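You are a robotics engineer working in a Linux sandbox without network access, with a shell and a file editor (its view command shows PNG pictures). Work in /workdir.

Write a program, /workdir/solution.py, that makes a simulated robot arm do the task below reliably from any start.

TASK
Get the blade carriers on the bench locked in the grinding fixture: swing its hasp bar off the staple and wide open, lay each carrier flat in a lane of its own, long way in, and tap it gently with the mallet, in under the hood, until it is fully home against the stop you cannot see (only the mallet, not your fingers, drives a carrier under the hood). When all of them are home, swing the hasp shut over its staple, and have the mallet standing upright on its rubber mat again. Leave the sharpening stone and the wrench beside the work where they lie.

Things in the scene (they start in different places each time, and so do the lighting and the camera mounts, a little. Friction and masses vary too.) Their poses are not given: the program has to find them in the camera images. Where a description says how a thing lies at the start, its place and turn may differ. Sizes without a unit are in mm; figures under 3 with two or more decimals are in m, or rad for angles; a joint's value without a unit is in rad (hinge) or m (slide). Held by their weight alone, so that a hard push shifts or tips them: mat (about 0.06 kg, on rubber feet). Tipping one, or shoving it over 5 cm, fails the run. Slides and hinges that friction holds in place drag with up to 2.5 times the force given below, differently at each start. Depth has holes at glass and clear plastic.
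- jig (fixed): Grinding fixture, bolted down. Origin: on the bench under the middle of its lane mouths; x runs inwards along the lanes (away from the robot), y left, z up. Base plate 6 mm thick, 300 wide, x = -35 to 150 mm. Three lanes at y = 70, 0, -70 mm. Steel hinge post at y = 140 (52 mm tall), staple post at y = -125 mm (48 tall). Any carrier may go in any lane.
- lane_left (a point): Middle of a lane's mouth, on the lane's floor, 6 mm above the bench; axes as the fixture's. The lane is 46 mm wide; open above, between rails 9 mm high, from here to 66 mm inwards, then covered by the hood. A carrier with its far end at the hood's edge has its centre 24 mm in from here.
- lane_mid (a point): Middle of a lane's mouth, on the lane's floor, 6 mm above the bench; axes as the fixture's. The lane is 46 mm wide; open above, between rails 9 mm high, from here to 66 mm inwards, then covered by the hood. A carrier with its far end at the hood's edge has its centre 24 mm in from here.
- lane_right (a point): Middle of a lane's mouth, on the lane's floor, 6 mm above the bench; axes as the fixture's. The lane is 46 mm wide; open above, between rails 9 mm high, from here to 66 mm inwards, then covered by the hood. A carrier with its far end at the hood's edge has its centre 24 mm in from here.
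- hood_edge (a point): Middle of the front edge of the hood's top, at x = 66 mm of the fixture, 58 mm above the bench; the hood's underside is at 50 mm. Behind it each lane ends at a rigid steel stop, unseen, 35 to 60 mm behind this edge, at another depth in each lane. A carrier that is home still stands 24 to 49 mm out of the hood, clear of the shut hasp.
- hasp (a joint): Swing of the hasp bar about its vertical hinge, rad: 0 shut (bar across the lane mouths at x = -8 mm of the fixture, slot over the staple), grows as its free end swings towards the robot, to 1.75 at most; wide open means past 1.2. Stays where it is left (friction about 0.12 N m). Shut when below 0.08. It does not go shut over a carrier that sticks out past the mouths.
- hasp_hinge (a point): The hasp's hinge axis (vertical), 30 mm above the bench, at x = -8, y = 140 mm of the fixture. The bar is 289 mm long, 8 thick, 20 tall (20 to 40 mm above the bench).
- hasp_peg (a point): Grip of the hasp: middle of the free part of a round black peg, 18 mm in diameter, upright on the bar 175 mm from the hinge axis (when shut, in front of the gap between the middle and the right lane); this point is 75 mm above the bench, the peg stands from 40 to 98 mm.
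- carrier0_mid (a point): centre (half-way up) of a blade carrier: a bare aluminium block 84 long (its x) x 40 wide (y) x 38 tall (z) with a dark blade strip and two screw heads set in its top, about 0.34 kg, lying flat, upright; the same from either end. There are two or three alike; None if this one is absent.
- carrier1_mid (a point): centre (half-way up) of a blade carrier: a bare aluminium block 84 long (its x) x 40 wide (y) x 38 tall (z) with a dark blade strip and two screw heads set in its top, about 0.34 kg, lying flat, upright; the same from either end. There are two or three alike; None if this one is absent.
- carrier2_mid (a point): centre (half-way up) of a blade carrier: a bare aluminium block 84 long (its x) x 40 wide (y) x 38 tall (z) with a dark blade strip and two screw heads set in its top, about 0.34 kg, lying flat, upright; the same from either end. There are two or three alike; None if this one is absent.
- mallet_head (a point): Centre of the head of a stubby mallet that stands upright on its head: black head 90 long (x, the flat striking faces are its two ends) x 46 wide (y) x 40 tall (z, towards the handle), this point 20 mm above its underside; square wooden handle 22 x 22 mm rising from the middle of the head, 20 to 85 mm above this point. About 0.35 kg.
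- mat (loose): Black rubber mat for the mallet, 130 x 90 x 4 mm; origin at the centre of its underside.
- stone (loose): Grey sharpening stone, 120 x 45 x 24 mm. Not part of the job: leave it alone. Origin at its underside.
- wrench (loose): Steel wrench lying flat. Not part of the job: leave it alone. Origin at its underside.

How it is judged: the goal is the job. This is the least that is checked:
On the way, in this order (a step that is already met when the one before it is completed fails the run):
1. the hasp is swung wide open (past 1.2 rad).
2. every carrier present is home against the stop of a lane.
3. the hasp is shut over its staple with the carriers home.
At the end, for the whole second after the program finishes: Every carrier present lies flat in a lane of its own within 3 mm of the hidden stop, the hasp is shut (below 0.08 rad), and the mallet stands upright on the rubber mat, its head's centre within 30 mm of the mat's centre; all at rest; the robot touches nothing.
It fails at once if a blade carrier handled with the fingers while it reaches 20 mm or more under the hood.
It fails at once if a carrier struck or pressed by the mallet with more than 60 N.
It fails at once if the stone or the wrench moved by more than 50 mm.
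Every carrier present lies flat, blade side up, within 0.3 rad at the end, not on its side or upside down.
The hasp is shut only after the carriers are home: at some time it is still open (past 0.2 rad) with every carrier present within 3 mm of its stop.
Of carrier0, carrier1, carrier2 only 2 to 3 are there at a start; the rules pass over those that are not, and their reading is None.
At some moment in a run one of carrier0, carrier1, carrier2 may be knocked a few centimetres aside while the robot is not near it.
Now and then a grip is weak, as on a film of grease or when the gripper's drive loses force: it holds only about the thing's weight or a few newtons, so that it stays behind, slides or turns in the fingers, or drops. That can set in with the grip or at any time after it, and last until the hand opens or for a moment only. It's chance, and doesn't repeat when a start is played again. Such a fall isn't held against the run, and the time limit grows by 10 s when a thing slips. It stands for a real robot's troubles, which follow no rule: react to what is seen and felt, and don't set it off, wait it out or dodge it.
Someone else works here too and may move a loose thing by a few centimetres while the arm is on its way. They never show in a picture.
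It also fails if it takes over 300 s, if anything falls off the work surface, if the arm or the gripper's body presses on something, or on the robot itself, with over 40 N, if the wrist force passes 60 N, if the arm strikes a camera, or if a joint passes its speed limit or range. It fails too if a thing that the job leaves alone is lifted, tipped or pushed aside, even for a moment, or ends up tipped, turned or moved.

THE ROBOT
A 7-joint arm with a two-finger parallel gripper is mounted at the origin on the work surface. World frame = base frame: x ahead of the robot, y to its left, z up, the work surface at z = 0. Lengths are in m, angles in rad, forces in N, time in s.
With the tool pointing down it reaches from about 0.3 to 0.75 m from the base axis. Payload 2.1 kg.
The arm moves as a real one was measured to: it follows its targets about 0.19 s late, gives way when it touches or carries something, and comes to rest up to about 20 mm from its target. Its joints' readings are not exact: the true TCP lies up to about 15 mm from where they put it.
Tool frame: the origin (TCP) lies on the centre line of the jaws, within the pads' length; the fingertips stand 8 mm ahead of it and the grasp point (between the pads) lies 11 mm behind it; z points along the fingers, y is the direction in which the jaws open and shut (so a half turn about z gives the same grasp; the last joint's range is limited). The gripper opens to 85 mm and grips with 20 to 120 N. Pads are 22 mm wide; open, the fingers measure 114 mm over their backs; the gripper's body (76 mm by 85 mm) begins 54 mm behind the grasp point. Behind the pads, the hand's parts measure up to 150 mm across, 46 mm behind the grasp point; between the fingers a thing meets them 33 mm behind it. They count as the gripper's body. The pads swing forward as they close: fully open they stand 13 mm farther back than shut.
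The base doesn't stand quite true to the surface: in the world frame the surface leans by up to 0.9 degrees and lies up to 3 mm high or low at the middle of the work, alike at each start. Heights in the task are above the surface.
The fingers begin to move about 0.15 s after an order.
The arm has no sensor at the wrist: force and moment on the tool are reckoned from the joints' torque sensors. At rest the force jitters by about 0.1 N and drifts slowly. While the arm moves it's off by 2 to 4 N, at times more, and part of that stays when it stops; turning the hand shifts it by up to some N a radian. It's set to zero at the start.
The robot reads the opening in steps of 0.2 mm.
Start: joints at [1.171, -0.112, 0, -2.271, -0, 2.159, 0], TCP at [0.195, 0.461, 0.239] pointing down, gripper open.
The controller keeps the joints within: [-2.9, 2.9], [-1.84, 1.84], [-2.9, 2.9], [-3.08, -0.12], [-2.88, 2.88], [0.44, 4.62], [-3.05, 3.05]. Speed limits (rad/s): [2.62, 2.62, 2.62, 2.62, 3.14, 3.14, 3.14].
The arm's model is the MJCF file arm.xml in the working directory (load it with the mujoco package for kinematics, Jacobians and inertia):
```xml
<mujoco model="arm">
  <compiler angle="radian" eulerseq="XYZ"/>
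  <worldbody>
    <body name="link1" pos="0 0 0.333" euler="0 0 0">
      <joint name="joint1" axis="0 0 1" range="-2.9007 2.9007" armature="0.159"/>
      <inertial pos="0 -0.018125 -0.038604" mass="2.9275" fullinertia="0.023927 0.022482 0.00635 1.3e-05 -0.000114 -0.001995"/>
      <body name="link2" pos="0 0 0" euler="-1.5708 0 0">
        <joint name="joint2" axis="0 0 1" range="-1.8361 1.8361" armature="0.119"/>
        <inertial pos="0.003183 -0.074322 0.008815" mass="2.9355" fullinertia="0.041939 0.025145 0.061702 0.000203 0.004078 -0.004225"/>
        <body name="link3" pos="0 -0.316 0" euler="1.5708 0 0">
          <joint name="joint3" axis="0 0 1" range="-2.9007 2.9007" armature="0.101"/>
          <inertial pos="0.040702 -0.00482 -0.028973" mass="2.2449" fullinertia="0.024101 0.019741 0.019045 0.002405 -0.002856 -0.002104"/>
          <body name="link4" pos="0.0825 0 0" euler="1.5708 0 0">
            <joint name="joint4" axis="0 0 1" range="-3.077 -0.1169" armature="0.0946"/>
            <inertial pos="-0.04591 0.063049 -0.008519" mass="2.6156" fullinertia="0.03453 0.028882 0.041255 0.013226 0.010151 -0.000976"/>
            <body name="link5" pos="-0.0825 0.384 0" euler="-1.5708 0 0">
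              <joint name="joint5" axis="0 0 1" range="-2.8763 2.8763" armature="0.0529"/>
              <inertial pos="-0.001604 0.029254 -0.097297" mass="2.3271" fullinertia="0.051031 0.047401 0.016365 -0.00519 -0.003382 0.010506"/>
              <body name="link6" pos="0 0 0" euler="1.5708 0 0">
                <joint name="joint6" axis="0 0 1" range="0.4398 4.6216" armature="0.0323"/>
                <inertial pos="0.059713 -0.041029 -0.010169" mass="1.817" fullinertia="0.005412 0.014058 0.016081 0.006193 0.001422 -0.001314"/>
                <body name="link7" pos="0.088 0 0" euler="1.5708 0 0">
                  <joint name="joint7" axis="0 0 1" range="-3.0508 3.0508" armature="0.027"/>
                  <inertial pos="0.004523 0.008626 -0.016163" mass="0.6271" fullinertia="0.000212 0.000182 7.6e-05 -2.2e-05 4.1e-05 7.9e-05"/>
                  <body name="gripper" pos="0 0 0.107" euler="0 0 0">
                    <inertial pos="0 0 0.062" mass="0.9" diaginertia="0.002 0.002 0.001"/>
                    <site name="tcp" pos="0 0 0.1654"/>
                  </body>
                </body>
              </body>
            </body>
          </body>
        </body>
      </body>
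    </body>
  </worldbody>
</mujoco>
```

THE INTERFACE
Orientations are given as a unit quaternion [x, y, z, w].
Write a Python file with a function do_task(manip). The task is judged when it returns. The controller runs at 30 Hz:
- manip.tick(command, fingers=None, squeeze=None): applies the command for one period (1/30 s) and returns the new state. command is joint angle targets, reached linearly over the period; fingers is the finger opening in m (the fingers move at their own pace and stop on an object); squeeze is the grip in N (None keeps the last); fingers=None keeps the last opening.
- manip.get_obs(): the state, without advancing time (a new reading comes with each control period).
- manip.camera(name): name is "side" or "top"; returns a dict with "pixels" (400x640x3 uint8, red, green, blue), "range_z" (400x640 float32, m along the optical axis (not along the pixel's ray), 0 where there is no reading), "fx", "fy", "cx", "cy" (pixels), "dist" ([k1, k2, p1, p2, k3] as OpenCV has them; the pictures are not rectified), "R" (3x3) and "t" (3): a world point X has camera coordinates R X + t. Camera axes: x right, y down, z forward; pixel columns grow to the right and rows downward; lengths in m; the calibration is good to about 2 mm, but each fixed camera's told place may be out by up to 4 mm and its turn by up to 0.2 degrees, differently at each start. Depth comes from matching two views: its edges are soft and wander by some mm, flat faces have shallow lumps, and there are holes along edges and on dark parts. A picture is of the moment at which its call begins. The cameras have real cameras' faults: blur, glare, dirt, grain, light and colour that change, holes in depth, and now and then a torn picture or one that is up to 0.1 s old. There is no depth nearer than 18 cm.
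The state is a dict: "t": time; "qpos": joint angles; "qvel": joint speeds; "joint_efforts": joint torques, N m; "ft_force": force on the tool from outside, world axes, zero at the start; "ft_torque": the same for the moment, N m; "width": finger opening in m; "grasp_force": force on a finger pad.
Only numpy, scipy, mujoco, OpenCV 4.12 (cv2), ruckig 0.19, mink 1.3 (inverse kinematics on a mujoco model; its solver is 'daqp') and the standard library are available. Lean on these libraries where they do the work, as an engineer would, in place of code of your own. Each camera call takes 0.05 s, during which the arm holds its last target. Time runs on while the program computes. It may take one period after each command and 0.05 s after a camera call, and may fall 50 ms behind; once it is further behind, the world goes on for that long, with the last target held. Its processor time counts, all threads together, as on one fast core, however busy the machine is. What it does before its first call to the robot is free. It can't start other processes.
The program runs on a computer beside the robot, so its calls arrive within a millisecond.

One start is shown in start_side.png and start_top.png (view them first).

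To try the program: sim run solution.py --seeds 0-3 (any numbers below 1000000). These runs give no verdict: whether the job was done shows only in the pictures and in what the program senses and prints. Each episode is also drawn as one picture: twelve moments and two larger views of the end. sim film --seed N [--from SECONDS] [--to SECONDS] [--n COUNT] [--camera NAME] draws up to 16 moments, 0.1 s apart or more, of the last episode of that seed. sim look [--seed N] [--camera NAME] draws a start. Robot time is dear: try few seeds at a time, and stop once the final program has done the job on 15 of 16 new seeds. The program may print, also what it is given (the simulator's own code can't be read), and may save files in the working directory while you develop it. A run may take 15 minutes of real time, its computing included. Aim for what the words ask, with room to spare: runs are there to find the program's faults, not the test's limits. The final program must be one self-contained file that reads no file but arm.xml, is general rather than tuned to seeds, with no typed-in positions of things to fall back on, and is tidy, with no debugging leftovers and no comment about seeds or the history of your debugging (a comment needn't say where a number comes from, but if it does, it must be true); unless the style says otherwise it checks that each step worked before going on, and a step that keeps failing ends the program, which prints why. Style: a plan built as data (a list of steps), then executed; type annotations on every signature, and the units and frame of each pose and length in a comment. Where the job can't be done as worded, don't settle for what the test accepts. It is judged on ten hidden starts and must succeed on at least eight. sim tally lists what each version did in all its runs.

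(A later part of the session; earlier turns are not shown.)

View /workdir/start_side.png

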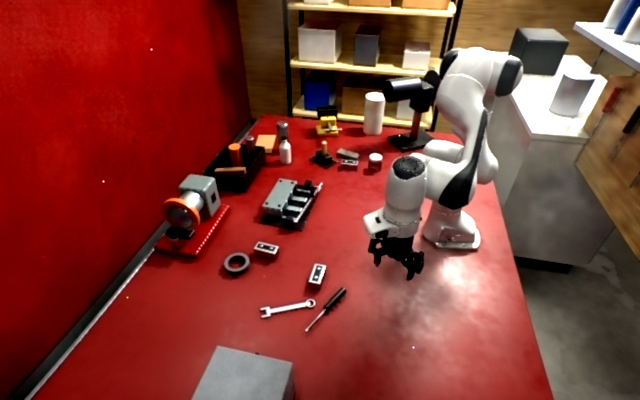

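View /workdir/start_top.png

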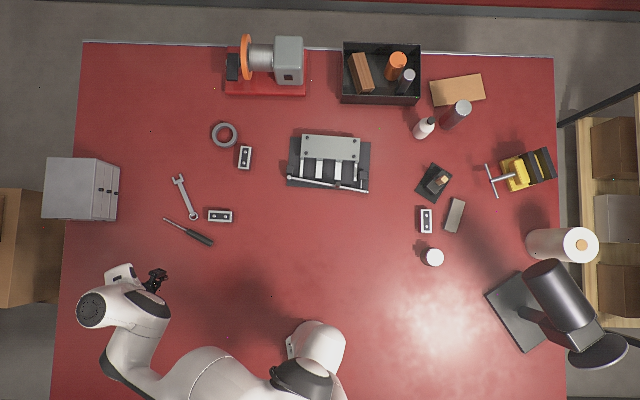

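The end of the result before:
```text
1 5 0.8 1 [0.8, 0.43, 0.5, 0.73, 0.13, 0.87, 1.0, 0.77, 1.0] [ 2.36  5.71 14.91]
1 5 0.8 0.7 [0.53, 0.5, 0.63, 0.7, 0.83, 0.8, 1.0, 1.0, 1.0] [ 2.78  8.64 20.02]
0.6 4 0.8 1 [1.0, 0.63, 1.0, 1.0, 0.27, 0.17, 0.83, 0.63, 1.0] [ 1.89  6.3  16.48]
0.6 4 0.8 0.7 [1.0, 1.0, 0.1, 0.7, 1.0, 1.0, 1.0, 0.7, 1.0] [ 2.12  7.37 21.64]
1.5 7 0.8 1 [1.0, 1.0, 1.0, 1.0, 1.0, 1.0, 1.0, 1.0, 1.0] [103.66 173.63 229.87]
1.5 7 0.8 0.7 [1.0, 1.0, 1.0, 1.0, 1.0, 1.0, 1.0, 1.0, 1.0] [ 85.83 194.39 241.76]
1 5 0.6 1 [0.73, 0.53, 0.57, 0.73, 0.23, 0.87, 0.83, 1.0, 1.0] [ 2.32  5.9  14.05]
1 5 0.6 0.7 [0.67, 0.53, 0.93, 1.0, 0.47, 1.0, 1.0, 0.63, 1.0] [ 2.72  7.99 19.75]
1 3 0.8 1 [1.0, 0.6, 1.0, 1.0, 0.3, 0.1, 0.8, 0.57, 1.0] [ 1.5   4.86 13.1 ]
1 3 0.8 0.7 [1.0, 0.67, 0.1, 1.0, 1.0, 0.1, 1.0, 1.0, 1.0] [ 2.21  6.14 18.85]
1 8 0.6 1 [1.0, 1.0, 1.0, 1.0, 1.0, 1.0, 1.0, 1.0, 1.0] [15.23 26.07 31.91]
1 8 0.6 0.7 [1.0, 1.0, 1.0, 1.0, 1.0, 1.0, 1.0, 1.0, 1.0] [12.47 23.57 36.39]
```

```bash
cd /workdir; python - <<'E'
s=open('dev/p2.py').read()
s=s.replace("GAIN, INTEGRAL_GAIN, FRICTION_SHARE = 1.0, 5.0, 0.8  # 1, 1/s, 1","GAIN, INTEGRAL_GAIN, RATE_GAIN, FRICTION_SHARE, LAM, V0 = 1.0, 5.0, 0.05, 0.8, 2, .01")
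s=s.replace("[self.wanted.q] * 3, maxlen=3","[self.wanted.q] * 3, maxlen=3")
s=s.replace("""        error = self.recent[0] - self.state["qpos"]
""","""        acceleration = (q - 2 * self.recent[-1] + self.recent[-2]) / DT ** 2
        error = self.recent[-3] - self.state["qpos"]  # a command takes two periods to act
        speed_error = (self.recent[-2] - self.recent[-4]) / (2 * DT) - self.state["qvel"]
""").replace("[self.wanted.q] * 3, maxlen=3","[self.wanted.q] * 4, maxlen=4").replace("pose, 3)] * 3","pose, 3)] * 4")
s=s.replace("""        drag = damping @ speed + FRICTION_SHARE * JOINT_FRICTION * np.tanh((speed + 2 * error) / 0.01)
        command = q + np.linalg.solve(stiffness, drag) + GAIN * error + self.integral
""","""        torque = (self.wanted.get_inertia_matrix() @ acceleration + damping @ speed
                  + FRICTION_SHARE * JOINT_FRICTION * np.tanh((speed + LAM * error) / V0))
        command = q + np.linalg.solve(stiffness, torque) + GAIN * error + RATE_GAIN * speed_error + self.integral
""")
open('dev/p2.py','w').write(s)
s=open('dev/loc.py').read()
s=s.replace("qpos=s.d.qpos.copy(),","qpos=s.d.qpos.copy(),qvel=s.d.qvel+np.random.randn(7)*.002,")
s=s[:s.index('for G,I,Fs')]+'''
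def run(P,show=False):
  out=[]
  for sc,dl in((1,2.1),(.8,1.8)):
    S.GAIN,S.INTEGRAL_GAIN,S.RATE_GAIN,S.FRICTION_SHARE,S.LAM,S.V0=P
    m=M(sc,dl);a=S.Arm(m,S.Bench(np.eye(3),np.zeros(3)));L=[];t0=a.tick
    def tk(p):t0(p);L.append(np.r_[m.d.time,a.pose,p])
    a.tick=tk;ts=[]
    for g,v in [([.55,0,.17,0],0),([.55,0,.05,0],.06),([.58,0,.05,0],.025),([.575,0,.05,0],.06),([.575,.003,.05,0],.06),([.575,.003,.02,0],.025),([.575,.003,.17,0],.4),([.4,-.4,.17,1],0),([.72,0,.1,0],0)]:
        a.move(np.array(g),v) if v else a.swing(np.array(g));t=m.d.time;a.settle();ts.append(round(m.d.time-t,2))
    L=np.array(L);e=(L[2:,1:4]-L[:-2,5:8])*1e3;out+=[np.mean(ts),np.linalg.norm(e,axis=1).mean(),abs(e).max()]
    if show and sc==1:plot('pics/p.png',L[2:,0],[('e',e),('ref',L[2:,5:8])],H=300)
  return np.round(out,2)
if __name__=='__main__':
  from multiprocessing import Pool
  r=np.random.default_rng(0);Ps=[r.uniform([.2,1,0,.6,0,.004],[1.6,6,.2,1,3,.02]).round(3) for _ in range(120)]
  R=Pool(4).map(run,Ps);o=np.argsort([x[0]+x[1]+x[3]+x[4] for x in R]);np.set_printoptions(suppress=True)
  for i in o[:12]:print(Ps[i],R[i])
  run(Ps[o[0]],True)
'''
open('dev/loc.py','w').write(s)
E
time OPENBLAS_NUM_THREADS=1 python dev/loc.py
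```

```text
[1.049 4.647 0.109 0.974 2.448 0.004] [0.14 0.68 3.32 0.33 0.86 3.63]
[1.416 2.58  0.102 0.838 2.167 0.006] [0.1  0.86 3.07 0.35 0.9  3.03]
[1.543 2.847 0.111 0.838 2.545 0.006] [0.19 0.95 3.05 0.3  0.89 3.01]
[1.206 2.992 0.1   0.68  2.789 0.007] [0.16 0.85 3.63 0.39 0.97 3.54]
[1.257 3.426 0.142 0.727 2.67  0.008] [0.14 1.   2.58 0.29 0.98 3.16]
[1.592 4.906 0.097 0.769 2.633 0.005] [0.3  1.05 3.46 0.24 0.87 3.22]
[0.944 5.206 0.097 0.79  0.775 0.006] [0.19 0.83 3.81 0.39 1.06 3.75]
[1.172 3.927 0.147 0.808 1.389 0.009] [0.24 0.97 2.56 0.3  1.   3.31]
[1.254 3.196 0.118 0.651 2.178 0.008] [0.16 0.93 3.69 0.46 0.97 3.66]
[1.351 3.925 0.095 0.702 0.218 0.004] [0.21 0.81 3.09 0.54 0.99 3.84]
[1.434 3.554 0.069 0.998 0.948 0.007] [0.18 0.87 3.47 0.49 1.02 3.6 ]
[1.393 5.111 0.078 0.787 2.472 0.015] [0.22 0.92 2.78 0.33 1.1  3.98]

real	0m35.910s
user	2m7.274s
sys	0m1.393s
```

```bash
cd /workdir; python - <<'E'
s=open('dev/p2.py').read()
s=s.replace("GAIN, INTEGRAL_GAIN, RATE_GAIN, FRICTION_SHARE, LAM, V0 = 1.0, 5.0, 0.05, 0.8, 2, .01","GAIN, INTEGRAL_GAIN, RATE_GAIN, FRICTION_SHARE = 1.1, 4.0, 0.11, 0.85  # 1, 1/s, s, 1").replace("LAM * error) / V0","2.4 * error) / 0.005")
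open('dev/p2.py','w').write(s)
E
cat > dev/p3.py <<'E'

# ------------------------------------------------------------------------- state of the job

def corners(pose: Pose, size: tuple[float, float, float]) -> Array:
    """The top corners (m, bench frame) of a block of size (m) that stands at pose."""
    return placed(pose, [[x * size[0] / 2, y * size[1] / 2, size[2]] for x in (-1, 1) for y in (-1, 1)])


class Job:
    """The robot, and what it has last seen and felt of the scene."""

    def __init__(self, manip: Any) -> None:
        self.manip = manip
        shots = [manip.camera("top") for _ in range(7)]
        self.bench = find_bench(shots)
        self.view = View(shots, self.bench)  # the latest top view
        self.side_eye = self.look("side", 1).eye  # m
        self.arm = Arm(manip, self.bench)
        self.fixture = self.mallet = self.mat = np.zeros(4)  # poses; set by the first step
        self.count = 0  # carriers present
        self.touched_off = False
        self.hasp = 0.0  # rad
        self.loose: list[Pose] = []  # carriers that are not in a lane
        self.seated: dict[int, float] = {}  # lane: x of its carrier's near end (m, fixture frame)
        self.home: dict[int, float] = {}  # lane: that x when the carrier met its stop
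        self.has_mallet = False
        self.put_back: Pose | None = None  # hand pose that sets the held thing down safely

    def look(self, camera: str, count: int = 5) -> View:
        """A fresh view made of count pictures."""
        view = View([self.manip.camera(camera) for _ in range(count)], self.bench)
        if camera == "top":
            self.view = view
        return view

    def note_loose(self) -> None:
        """Update the loose carriers from the latest view, remembering those that the arm hides."""
        def in_lane(pose: Pose) -> bool:
            x, y, z = local(self.fixture, pose)
            under_hood = (HOOD_FRONT + 0.012 < x + CARRIER[0] / 2 < HOOD_BACK
                          and abs(y) < HOOD_HALF_WIDTH and z < RAIL_TOP)
            return under_hood or any(np.hypot(x - end - CARRIER[0] / 2, y - LANES[lane]) < 0.02
                                     for lane, end in self.seated.items())

        seen = [pose for pose in find_carriers(self.view) if not in_lane(pose)]
        hidden = [pose for pose in self.loose if all(apart(pose, other) > 0.04 for other in seen)
                  and self.view.sample(self.view.height, corners(pose, CARRIER)).max() > TRAVEL_Z]
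        self.loose = seen + hidden

    def inspect(self, with_mallet: bool = False) -> None:
        """Stand clear and look at the hasp, the lanes, the loose carriers and perhaps the mallet."""
        points = [corners(shifted(self.fixture, x=0.01), (0.12, 0.24, CARRIER[2])),
                  placed(hasp_frame(self.fixture, self.hasp), [[0.1, 0, BAR_TOP], [0.22, 0, BAR_TOP]])]
        if with_mallet:
            points.append(corners(self.mallet, MAT))
        self.arm.stand_clear(np.vstack(points), [self.view.eye], np.r_[self.arm.target[:3], 0.0])
        self.look("top")
        self.hasp = find_hasp(self.view, self.fixture)
        self.seated = find_seated(self.view, self.fixture)
        self.home = {lane: end for lane, end in self.home.items()
                     if lane in self.seated and self.seated[lane] > end - 0.005}
        self.note_loose()
        if with_mallet:
            self.mallet = find_mallet(self.view)
            self.mat = find_mat(self.view, self.mat)

    def look_closely(self, outline: Array, hand: Pose) -> View:
        """Look at a thing (outline in m) from beside the hand pose; returns the side view."""
        self.arm.stand_clear(outline, [self.view.eye, self.side_eye], hand)
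        side = self.look("side", 3)
        self.look("top")
        return side

    def all_home(self) -> bool:
        """Whether every carrier has met its stop and still lies there."""
        return len(self.home) >= self.count


# ------------------------------------------------------------------------ handling of things

def hand_pose(thing: Pose, z: float, yaw: float = 0.0) -> Pose:
    """The hand at z (m) and yaw (rad) in a thing's frame, turned the way the wrist prefers."""
    bearing = np.arctan2(thing[1], thing[0])
    return np.r_[thing[:2], thing[2] + z, bearing + fold(thing[3] + yaw - bearing)]


def lower(arm: Arm, goal: Pose) -> None:
    """Go down to goal, which should meet nothing."""
    arm.settle(0.002)
    if arm.feel(goal, SLOW, BUMP) is not None:
        raise StepFailed("something was in the way")
    arm.settle()


def pick_up(job: Job, hand: Pose, opening: float, width: float, outline: Array, side: View) -> None:
    """Grip a thing of some width (m) at the hand pose, coming down with an opening (m), unless
    it has left the outline (m) in which the side view showed it."""
    arm = job.arm
    arm.send(opening)
    arm.swing(at_height(hand, TRAVEL_Z))
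    arm.move(at_height(hand, min(outline[0, 2] + 0.06, TRAVEL_Z)), BRISK)
    arm.settle(0.003)
    if has_moved(side, job.look("side", 3), outline):
        raise StepFailed("it was moved while the hand was on its way")
    lower(arm, hand)
    arm.grip(width, 100.0)


def carry(job: Job, hand: Pose, hang: float) -> None:
    """Carry the held thing, which hangs some way (m) below the fingertips, to above the hand
    pose, no higher than the things on the way call for."""
    arm = job.arm
    route = np.linspace(arm.target, hand, 20)
    things = np.vstack([job.view.clutter, placed(hasp_frame(job.fixture, job.hasp), [PEG_ARM, 0, PEG_TOP])])
    if job.has_mallet:
        things = things[apart(things, job.mallet) > 0.055]
    else:
        things = np.vstack([things, corners(job.mallet, HANDLE)])
    on_route = apart(things[:, None], route).min(axis=1) < 0.08
    z = things[on_route, 2].max(initial=HOOD_TOP) + 0.018 + hang
    arm.rise(z)
    arm.move(at_height(hand, z), 0.25)


def set_down(job: Job, hand: Pose, hang: float) -> None:
    """Stand the held thing, which hangs some way (m) below the fingertips, at the hand pose."""
    arm = job.arm
    carry(job, hand, hang)
    land(arm, hand)
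    job.has_mallet, job.put_back = False, None
    arm.fingers(arm.width + 0.025)
    arm.rise()


def land(arm: Arm, hand: Pose) -> float:
    """Lower the held thing until it rests; returns how far (m) above the hand pose that was."""
    arm.settle()
    contact = None
    if arm.target[2] > hand[2] + 0.025:
        contact = arm.feel(shifted(hand, z=0.018), SLOW, TOUCH + 2)
    if contact is None:
        arm.settle()
        contact = arm.feel(shifted(hand, z=-0.015), CREEP, TOUCH + 2)
    if contact is None:
        raise StepFailed("nothing bore it where it should rest")
    return float(contact[2] - hand[2])


def recover(job: Job) -> None:
    """After a failure: empty the hand safely, rise and look at the fixture again."""
    arm = job.arm
    here = at_height(arm.target, 0.0)
    if arm.held_width is not None and job.put_back is not None:
        set_down(job, job.put_back, MALLET_GRIP_Z if job.has_mallet else CARRIER_GRIP_Z)
    elif job.has_mallet:
        job.mallet = here
    elif job.put_back is not None:
        job.loose.append(here)
    if arm.held_width is not None or job.put_back is not None:
        arm.fingers(arm.width + 0.03)
    job.has_mallet, job.put_back = False, None
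    arm.rise()
    if job.count:
        job.inspect()


# ------------------------------------------------------------------------------------- steps

def survey(job: Job) -> None:
    """Find everything that the job is about."""
    view = job.look("top", 7)
    job.fixture = find_fixture(view)
    job.hasp = find_hasp(view, job.fixture)
    job.mallet = find_mallet(view)
    job.mat = find_mat(view, job.mallet)
    job.note_loose()
    job.count = min(len(job.loose), len(LANES))


def touch_off(job: Job) -> None:
    """Touch the hood and a lane's rails with the shut fingers, to learn by how much the joint
    readings and the camera disagree; the lanes are too narrow for either alone."""
    arm, y = job.arm, LANES[0]
    error = np.zeros(3)  # m, fixture axes: where things are felt less where they are seen

    def spot(*place: float) -> Pose:
        return shifted(job.fixture, *(error + place))

    def touch(*place: float) -> Array:
        arm.settle()
        contact = arm.feel(spot(*place), CREEP, TOUCH)
        if contact is None:
            raise StepFailed("the fixture is not where it was seen")
        return local(job.fixture, contact)

    arm.send(0.0, 60.0)
    arm.swing(spot(HOOD_FRONT + 0.022, y, TRAVEL_Z))
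    arm.move(spot(HOOD_FRONT + 0.022, y, HOOD_TOP + 0.028), BRISK)
    error[2] = touch(HOOD_FRONT + 0.022, y, HOOD_TOP - 0.03)[2] - HOOD_TOP
    arm.move(spot(HOOD_FRONT + 0.02, y, HOOD_TOP + 0.008), BRISK)
    arm.move(spot(0.028, y, HOOD_TOP + 0.008), BRISK)
    lower(arm, spot(0.028, y, HOOD_TOP - 0.012))
    error[0] = touch(HOOD_FRONT + 0.02, y, HOOD_TOP - 0.012)[0] + PAD_WIDTH / 2 - HOOD_FRONT

    x, z = HOOD_FRONT / 2, LANE_FLOOR + 0.004
    for aside in (0.0, -0.022, 0.022):
        arm.move(spot(x, y + aside, RAIL_TOP + 0.008), BRISK)
        arm.settle()
        if arm.feel(spot(x, y + aside, z), CREEP, TOUCH) is None:
            left, right = (touch(x, y + aside + reach, z)[1] for reach in (0.04, -0.04))
            if left - right > 0.02:
                error[1] = (left + right) / 2 - y
                break
    else:
        raise StepFailed("the fingers did not get between the rails")
    arm.move(spot(x, y, RAIL_TOP + 0.008), BRISK)
    arm.rise()
    shift = turn(job.fixture[3]) @ error  # m, bench axes
    arm.offset = shift @ turn(np.arctan2(arm.target[1], arm.target[0]))
    arm.restart(arm.target - np.r_[shift, 0.0])
    job.touched_off = True


def swing_hasp(job: Job, goal: float) -> None:
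    """Swing the hasp by its peg to an angle (rad); at zero, ease it against its staple post."""
    arm = job.arm

    def on_peg(angle: float, radius: float = PEG_ARM) -> Pose:
        return shifted(hasp_frame(job.fixture, angle), x=radius, z=PEG_GRIP_Z, yaw=np.pi)

    def hand_angle(hand: Pose) -> float:
        x, y, _ = local(hasp_frame(job.fixture, 0.0), hand)
        return float(-np.arctan2(y, x))

    def sweep(end: float, speed: float, limit: float) -> None:
        start, rest, integral = hand_angle(arm.target), arm.force, arm.integral
        twist = arm.target[3] - on_peg(start)[3]

        def push() -> Array:  # N, hasp frame
            return (arm.force - rest) @ turn(hasp_frame(job.fixture, hand_angle(arm.target))[3])

        def path(s: float) -> Pose:  # its radius yields to any pull along the bar
            pull = push()[0] - np.clip(push()[0], -3.0, 3.0)
            radius = apart(arm.target, hasp_frame(job.fixture, 0.0)) + 0.0015 * pull * DT
            return shifted(on_peg(start + s * (end - start), radius), yaw=twist)

        if arm.follow(path, abs(end - start) * PEG_ARM, speed, lambda: abs(push()[1]) > limit):
            arm.integral = integral
            arm.restart(arm.pose)
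        arm.settle(0.002)

    arm.send(0.065)
    arm.swing(at_height(on_peg(job.hasp), TRAVEL_Z))
    arm.move(at_height(on_peg(job.hasp), PEG_TOP + 0.012), BRISK)
    lower(arm, on_peg(job.hasp))
    arm.grip(0.018, 40.0)
    sweep(max(goal, 0.12), 0.12, HOME_FORCE)
    if goal == 0.0 and hand_angle(arm.pose) < 0.2:
        sweep(-0.06, CREEP, TOUCH + 3)
    job.hasp = hand_angle(arm.pose)
    arm.fingers(0.045)
    job.inspect(with_mallet=goal == 0.0)


def carrier_grip(job: Job, carrier: Pose) -> tuple[Pose, float]:
    """The hand pose and opening (m) that keep the fingers clearest of a carrier's neighbours."""
    things = local(carrier, job.view.clutter[apart(job.view.clutter, carrier) < 0.15])  # m, carrier frame
    things = things[(box(things, CARRIER[0] + 0.024, CARRIER[1] + 0.024) < 0.5) & (things[:, 2] > 0.014)]

    def room(choice: tuple[float, float]) -> float:
        along, opening = choice
        reach = np.where(things[:, 2] > 0.06, 0.075, opening / 2 + FINGER_THICKNESS)
        gaps = np.maximum(abs(things[:, 0] - along) - PAD_WIDTH / 2, abs(things[:, 1]) - reach)
        return float(gaps.min(initial=0.01))

    along, opening = max([(a, o) for a in (0.0, 0.01, -0.01, 0.02, -0.02) for o in (0.074, 0.064, 0.054)], key=room)
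    return hand_pose(shifted(carrier, x=along), CARRIER_GRIP_Z), opening


def lay_carrier(job: Job) -> None:
    """Lay a loose carrier in a free lane, just short of the hood."""
    arm = job.arm
    for y in (0.4, -0.4):  # m: the arm may be hiding it, so look from either side
        if not job.loose:
            arm.swing(np.array([0.25, y, TRAVEL_Z, 0.0]))
            arm.settle(0.003)
            job.look("top")
            job.note_loose()
    if not job.loose:
        raise StepFailed("a carrier is missing, or does not lie blade side up")
    expected = min(job.loose, key=partial(apart, arm.target))
    side = job.look_closely(corners(expected, (0.11, 0.07, CARRIER[2])), hand_pose(expected, 0.0))
    job.note_loose()
    carrier = min(job.loose, key=partial(apart, expected), default=expected)
    if carrier is expected:
        raise StepFailed("the carrier is not where it was")
    hand, opening = carrier_grip(job, carrier)
    pick_up(job, hand, opening, CARRIER[1], corners(carrier, CARRIER), side)
    job.put_back = hand

    free = [y for lane, y in enumerate(LANES) if lane not in job.seated][:job.count - len(job.seated)]
    y = max(free, key=lambda y: abs(y - local(job.fixture, carrier)[1]))
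    x = HOOD_FRONT - 0.010 - CARRIER[0] / 2 - local(hand, carrier)[0]
    seat = shifted(job.fixture, x, y, LANE_FLOOR + CARRIER_GRIP_Z)
    carry(job, seat, CARRIER_GRIP_Z)
    high = land(arm, seat)
    if high > HOOD_TOP - RAIL_TOP:  # its far end came down on the hood
        seat = shifted(seat, x=-0.02)
        arm.move(shifted(seat, z=high + 0.008), SLOW)
        high = land(arm, seat)
    for aside in (0.004, -0.004, None):
        if high < 0.6 * (RAIL_TOP - LANE_FLOOR):
            break
        if aside is None:
            raise StepFailed("the carrier does not go down between the rails")
        arm.rise(seat[2] + high + 0.005)
        arm.move(shifted(seat, y=aside, z=high + 0.005), SLOW)
        high = land(arm, shifted(seat, y=aside))
    job.put_back = None
    arm.fingers(CARRIER[1] + 0.009)
    job.loose = [pose for pose in job.loose if pose is not carrier]
    job.inspect()


def take_mallet(job: Job) -> None:
    """Grip the mallet's handle with the jaws in line with the head, so that they back each tap."""
    side = job.look_closely(np.vstack([corners(job.mallet, (0.13, 0.09, HEAD[2])), corners(job.mallet, HANDLE)]),
                            hand_pose(job.mallet, 0.0, np.pi / 2))
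    job.mallet = find_mallet(job.view)
    outline = np.vstack([corners(job.mallet, (0.04, 0.04, z)) for z in (HANDLE[2], HEAD[2])])
    pick_up(job, hand_pose(job.mallet, MALLET_GRIP_Z, np.pi / 2), 0.07, HANDLE[0], outline, side)
    job.has_mallet = True
    job.put_back = hand_pose(job.mat, MAT[2] + MALLET_GRIP_Z, np.pi / 2)


def tap_home(job: Job) -> None:
    """Tap the next carrier in by short strokes until two in a row end hard at the same place."""
    arm = job.arm
    lane = min(set(job.seated) - set(job.home))
    yaw = np.copysign(np.pi / 2, arm.target[3] - job.fixture[3])

    def face_at(x: float, y: float = LANES[lane]) -> Pose:  # x, y of the striking face: m, fixture frame
        return shifted(job.fixture, x - HEAD[0] / 2, y, RAIL_TOP + 0.007 + MALLET_GRIP_Z, yaw)

    behind = min(job.seated.values()) - 0.015
    if apart(arm.target, job.mallet) < 0.02 and arm.target[2] < job.mallet[2] + MALLET_GRIP_Z + 0.003:
        carry(job, face_at(behind), MALLET_GRIP_Z)
    else:
        arm.move(face_at(behind, local(job.fixture, arm.target)[1]), BRISK)
    lower(arm, face_at(behind))

    end, was_hard = job.seated[lane], False
    for _ in range(12):
        aim = end + 0.018
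        hard = arm.feel(face_at(aim), 0.04, HOME_FORCE)
        reached = local(job.fixture, arm.pose if hard is None else hard)[0] + HEAD[0] / 2
        arm.move(face_at(reached - 0.007), SLOW)
        arm.settle(0.002)
        if reached > HOME_RANGE[1] + 0.010:
            raise StepFailed("the mallet met no stop")
        if hard is not None and was_hard and abs(reached - end) < 0.001:
            if reached < HOME_RANGE[0] - 0.004:
                raise StepFailed("the carrier sticks short of where a stop can be")
            job.home[lane] = reached
            return
        end, was_hard = reached, hard is not None
    raise StepFailed("the taps did not end at one place")


def return_mallet(job: Job) -> None:
    """Stand the mallet on the middle of its mat."""
    if job.has_mallet:
        job.arm.move(job.arm.target - np.r_[turn(job.fixture[3]) @ [0.015, 0, 0], 0.0], BRISK)
    else:
        take_mallet(job)
    set_down(job, job.put_back, MALLET_GRIP_Z)
    job.mallet = shifted(job.mat, z=MAT[2])
    job.inspect(with_mallet=True)


# -------------------------------------------------------------------------------------- plan

@dataclass(frozen=True)
class Step:
    """Something to do, and how to tell that it is done."""
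    name: str
    act: Callable[[Job], None]
    done: Callable[[Job], bool]


def laid(number: int, job: Job) -> bool:
    """Whether that many carriers, or all there are, lie in lanes."""
    return len(job.seated) >= min(number, job.count)


def tapped(number: int, job: Job) -> bool:
    """Whether that many carriers, or all there are, are home."""
    return len(job.home) >= min(number, job.count)


PLAN = [
    Step("find the things", survey, lambda job: job.count >= 2),
    Step("touch off on the fixture", touch_off, lambda job: job.touched_off),
    Step("open the hasp", partial(swing_hasp, goal=HASP_WIDE), lambda job: job.hasp > HASP_OPEN or job.all_home()),
    *(Step(f"lay carrier {n} in a lane", lay_carrier, partial(laid, n)) for n in (1, 2, 3)),
    Step("take the mallet", take_mallet, lambda job: job.has_mallet or job.all_home()),
    *(Step(f"tap carrier {n} home", tap_home, partial(tapped, n)) for n in (1, 2, 3)),
    Step("stand the mallet on its mat", return_mallet,
         lambda job: not job.has_mallet and apart(job.mallet, job.mat) < 0.018),
    Step("shut the hasp", partial(swing_hasp, goal=0.0), lambda job: job.hasp < HASP_SHUT),
]
TRIES = 5  # of any one step


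def do_task(manip: Any) -> None:
    """Keep doing the first step of the plan that is not done, so that undone work is redone."""
    cv2.setNumThreads(1)
    job = Job(manip)
    tries = dict.fromkeys(PLAN, 0)
    trouble = None
    while step := next((step for step in PLAN if not step.done(job)), None):
        if tries[step] == TRIES:
            print(f"Giving up: cannot {step.name}: {trouble or 'it does not stay done'}.")
            return
        tries[step] += 1
        print(f"{manip.get_obs()['t']:5.1f} s: {step.name}")
        try:
            step.act(job)
            if not step.done(job):
                raise StepFailed("the check afterwards shows it undone")
        except StepFailed as failure:
            trouble = str(failure)
            print(f"         failed: {trouble}")
            for _ in range(TRIES):
                try:
                    recover(job)
                    break
                except StepFailed as setback:
                    print(f"         while recovering: {setback}")
    print(f"Done: {job.count} carriers are home, the hasp is shut and the mallet stands on its mat.")
E
cat dev/p1.py dev/p2.py dev/p3.py > solution.py
cat > dev/wrap_tail.py <<'E'

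import pickle as _pk, traceback as _tb
np.set_printoptions(suppress=True,precision=4,linewidth=170)
_do=do_task
class _M:
    def __init__(s,m): s.m=m;s.log=[];s.views=[]
    def get_obs(s): return s.m.get_obs()
    def camera(s,n): return s.m.camera(n)
    def tick(s,c,f=None,q=None):
        o=s.m.tick(c,f,q);a=_J[0].arm;s.log.append(dict(o,cmd=c.copy(),ref=a.target.copy(),pose=a.pose));return o
_J=[]
def _p(*a): print('      [%.1f]'%_J[0].manip.get_obs()['t'],*a)
def _wrap(o,n,fmt):
    f=o[n] if isinstance(o,dict) else getattr(o,n)
    def g(*a,**k):
        r=f(*a,**k);x=fmt(r,*a)
        if x is not None:_p(n,*x)
        return r
    o.__setitem__(n,g) if isinstance(o,dict) else setattr(o,n,g)
_i=Job.__init__
def _ini(s,m): _J.append(s);_i(s,m)
Job.__init__=_ini
_g=globals();_r=lambda d:{k:round(float(v)*1e3,1) for k,v in d.items()}
_wrap(Job,'inspect',lambda r,j,*a:('hasp %.3f'%j.hasp,_r(j.seated),'home',_r(j.home),'loose',len(j.loose),'mal-mat %.0f'%(1e3*apart(j.mallet,j.mat))))
_wrap(Job,'look',lambda r,j,n,*a:j.manip.views.append((j.manip.get_obs()['t'],n,r.shots)))
_wrap(_g,'survey',lambda r,j:(j.fixture,[x.round(3).tolist() for x in j.loose],j.mallet))
_wrap(_g,'touch_off',lambda r,j:(j.arm.offset*1e3,))
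_wrap(_g,'pick_up',lambda r,j,h,o,*a:(h,o,'gave',(local(h,j.arm.pose)*1e3).round(1),'w %.4f f %.0f'%(j.arm.width,j.arm.state['grasp_force'])))
_wrap(_g,'land',lambda r,*a:('%.1f'%(r*1e3),))
if VERB:_wrap(Arm,'feel',lambda r,a,*b:None if r is None else ((local(_J[0].fixture,r)*1e3).round(1),a.force.round(1)))
def do_task(manip):
    m=_M(manip)
    try:_do(m)
    except Exception: print(_tb.format_exc()[-700:])
    finally:
        j=_J[0];n='/workdir/data/r_%d.pkl'%(abs(j.fixture[0])*1e6);print(n);_pk.dump((m.log,m.views,j.fixture,tuple(j.bench)),open(n,'wb'))
E
cat > dev/mk.sh <<'E'
(cat solution.py; echo "VERB=${1:-0}"; cat dev/wrap_tail.py) > dev/run.py
E
sh dev/mk.sh 1; time sim run dev/run.py --seeds 0; df -h . | tail -1
```

```text
seed 0: stopped at 188.22 s: the program stopped with an error, or used up its computing time (188.22 s, 4.88 s of it while the program computed)
  peaks (forces smoothed over 0.04 s; joint_speed as a share of its limit): {'wrist_N': 23.63, 'joint_speed': 0.52}; upsets: ['carrier0 knocked at 52.8 s']
  printed:
    Traceback (most recent call last):
      File "/workdir/dev/run.py", line 1091, in do_task
        j=_J[0];n='/workdir/data/r_%d.pkl'%(abs(j.fixture[0])*1e6);print(n);_pk.dump((m.log,m.views,j.fixture,tuple(j.bench)),open(n,'wb'))
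                                                                            ~~~~~~~~^^^^^^^^^^^^^^^^^^^^^^^^^^^^^^^^^^^^^^^^^^^^^^^^^^^^^^^
    OSError: [Errno 27] File too large
      0.5 s: find the things
      1.8 s: touch off on the fixture
          [7.4] feel [88.1 70.4 66.4] [ 1.3 -4.7  7.2]
          [12.7] feel [63.4 69.7 54.5] [-4.1 -1.7  1.9]
          [15.2] feel [41.6 82.8 18.6] [  1.  -10.6   1.7]
          [17.9] feel [41.4 49.2 18.3] [ 3.6  3.3 -1.9]
     19.6 s: open the hasp
          [31.2] inspect hasp 1.450 {} home {} loose 3 mal-mat 3
     31.2 s: lay carrier 1 in a lane
          [39.0] pick_up [ 0.4226  0.4613  0.015  -0.4134] 0.074 gave [-0.1 -0.6  0.5] w 0.0380 f 102
          [45.9] feel [ 14.2 -69.7  21. ] [ 0.8 -2.6  6.5]
          [45.9] land 0.0
          [49.5] inspect hasp 1.450 {2: -28.2} home {} loose 2 mal-mat 3
     49.5 s: lay carrier 2 in a lane
          [57.9] pick_up [ 0.5234 -0.1987  0.015   0.7951] 0.074 gave [-0.3  0.7  0.5] w 0.0380 f 104
          [64.4] feel [14.5 70.4 22.5] [ 0.6 -4.5  6.2]
          [64.4] land 1.5
          [68.0] inspect hasp 1.450 {0: -26.5, 2: -28.2} home {} loose 1 mal-mat 3
     68.0 s: lay carrier 3 in a lane
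          [76.5] pick_up [ 0.4061 -0.3086  0.015  -0.0636] 0.074 gave [ 0.8 -0.5  1.4] w 0.0378 f 104
          [83.9] feel [15.3  0.6 22.9] [-0.1 -3.5  7.7]
          [83.9] land 1.9
          [87.6] inspect hasp 1.450 {0: -26.7, 1: -26.2, 2: -28.2} home {} loose 0 mal-mat 3
     87.6 s: take the mallet
          [96.1] pick_up [ 0.586   0.4079  0.066  -0.9333] 0.07 gave [-0.1  0.1  0.5] w 0.0209 f 98
     96.1 s: tap carrier 1 home
          [108.6] feel [-12.4  68.1  81.9] [-20.6  -5.1   2.3]
          [115.3] feel [-12.   69.2  83.1] [-24.4  -3.5   2.5]
          [117.5] feel [-12.4  69.3  80.6] [-21.5  -4.5   1. ]
    118.4 s: tap carrier 2 home
          [136.8] feel [-20.1  -1.5  81.7] [-25.1  -3.2   3.4]
          [139.0] feel [-20.4  -1.2  80.7] [-21.3  -4.7   2.5]
    140.0 s: tap carrier 3 home
          [157.0] feel [ -4.  -70.8  81.8] [-22.6  -4.5   2.2]
          [158.9] feel [ -4.1 -71.7  80.1] [-21.1  -3.3   2.7]
    159.5 s: stand the mallet on its mat
          [168.8] feel [-13.4 321.7  67.2] [-7.4 -2.1  7.7]
          [168.8] land 1.2
          [173.6] inspect hasp 1.450 {0: 29.7, 1: 21.5, 2: 37.5} home {0: 32.6, 1: 24.6, 2: 40.9} loose 0 mal-mat 8
    173.6 s: shut the hasp
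             failed: the hasp is not to be seen
             while recovering: the hasp is not to be seen
             while recovering: the hasp is not to be seen
             while recovering: the hasp is not to be seen
             while recovering: the hasp is not to be seen
             while recovering: the hasp is not to be seen
    Done: 3 carriers are home, the hasp is shut and the mallet stands on its mat.
    /workdir/data/r_541543.pkl
seed 0 drawn, picture: /workdir/pics/film_15_0.png
1 run
/dev/vda        252G  2.7G   79G   4% /

real	3m30.980s
user	0m0.030s
sys	0m0.004s
```

View /workdir/pics/film_15_0.png

```bash
cd /workdir; ls -la data/r_*; wc -l solution.py; sim film --seed 0 --from 104 --to 118 --n 12
```

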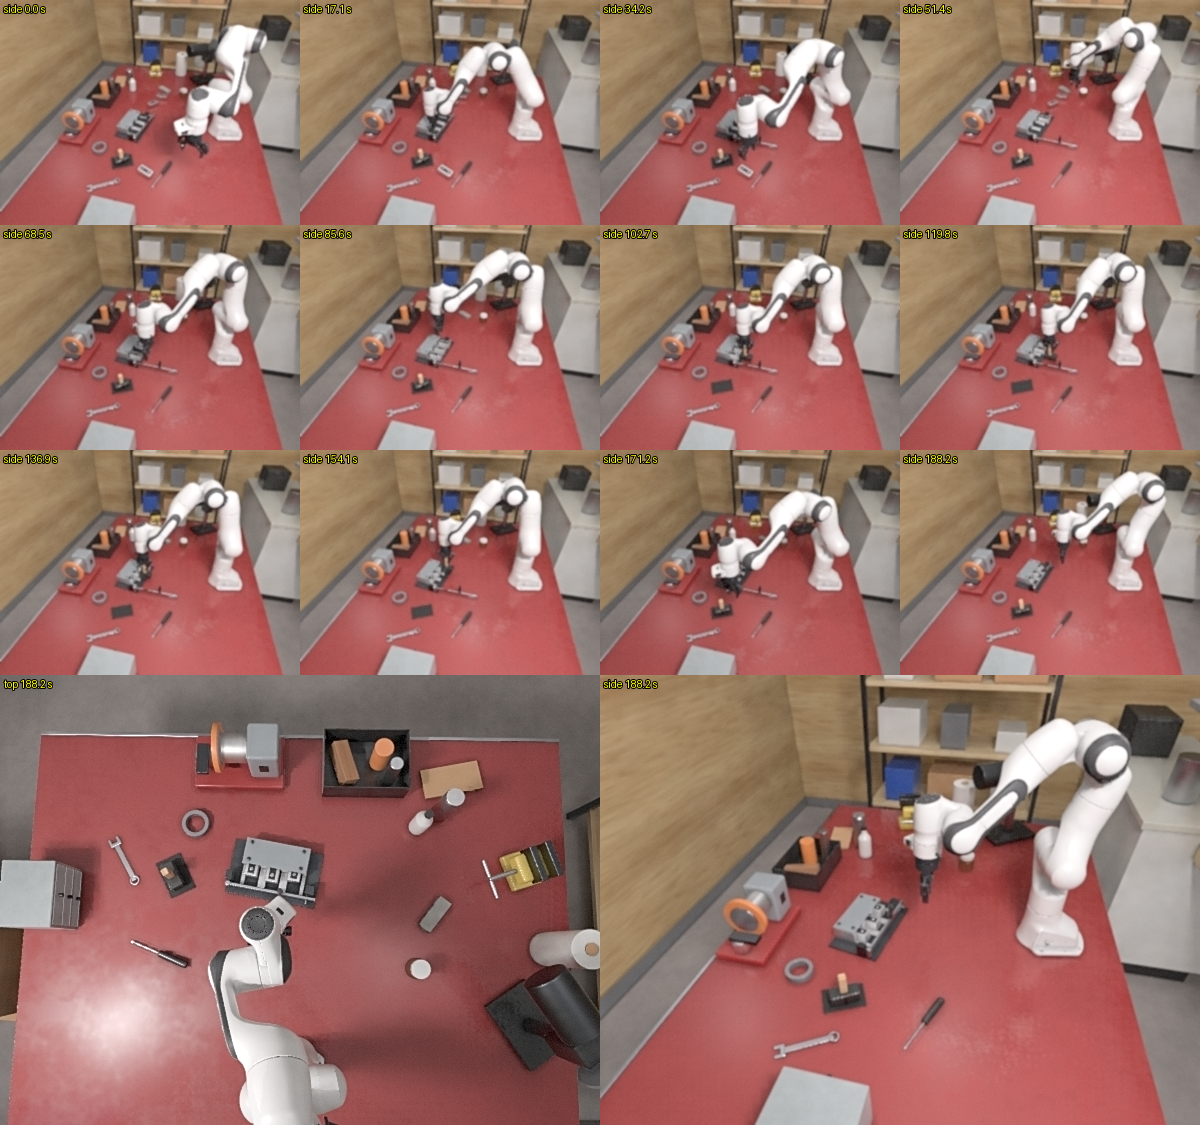

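```text
-rw-r--r-- 1 agent agent 67108864 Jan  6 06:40 data/r_541543.pkl
1054 solution.py
picture: /workdir/pics/part_0_0.png
```

View /workdir/pics/part_0_0.png

```bash
cd /workdir; cat > dev/salv.py <<'E'
import pickle,numpy as np
u=pickle._Unpickler(open('data/r_541543.pkl','rb'))
try:u.load()
except Exception as e:print(type(e))
log=max((v for v in u.memo.values() if isinstance(v,list)),key=len);print(len(log))
pickle.dump((log,[],np.array([.5415,.0856,0,-.1764]),None),open('data/r_0.pkl','wb'))
E
python dev/salv.py; rm data/r_541543.pkl
cat > dev/pl.py <<'E'
import sys,pickle,numpy as np;sys.path.insert(0,'.')
import solution as S
from plot import plot
log,_,F,_=pickle.load(open(f'data/r_{sys.argv[1]}.pkl','rb'));a,b=map(float,sys.argv[2:4]);log=[l for l in log if a<l['t']<b]
G=lambda k:np.array([l[k] for l in log]);t=G('t');p=S.local(F,G('pose'))*1e3;r=S.local(F,G('ref'))*1e3
plot('pics/p.png',t,[('x',np.c_[p[:,0],r[:,0]]),('z',np.c_[p[:,2],r[:,2]]),('err',(p-np.r_[r[:2],r[:-2]])),('F',G('ft_force')@S.turn(F[3])),('w',G('width')*1e3),('gf',G('grasp_force'))],H=170)
E
python dev/pl.py 0 96 142
```

View /workdir/pics/p.png

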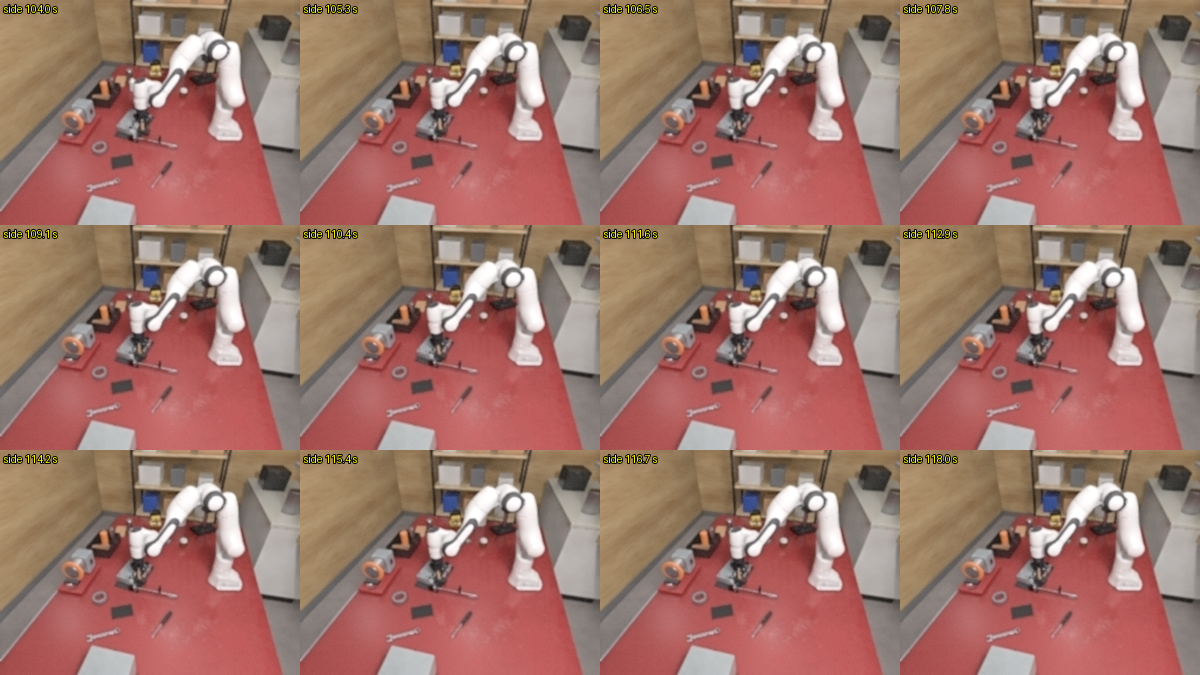

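```text
<class 'EOFError'>
5329
```

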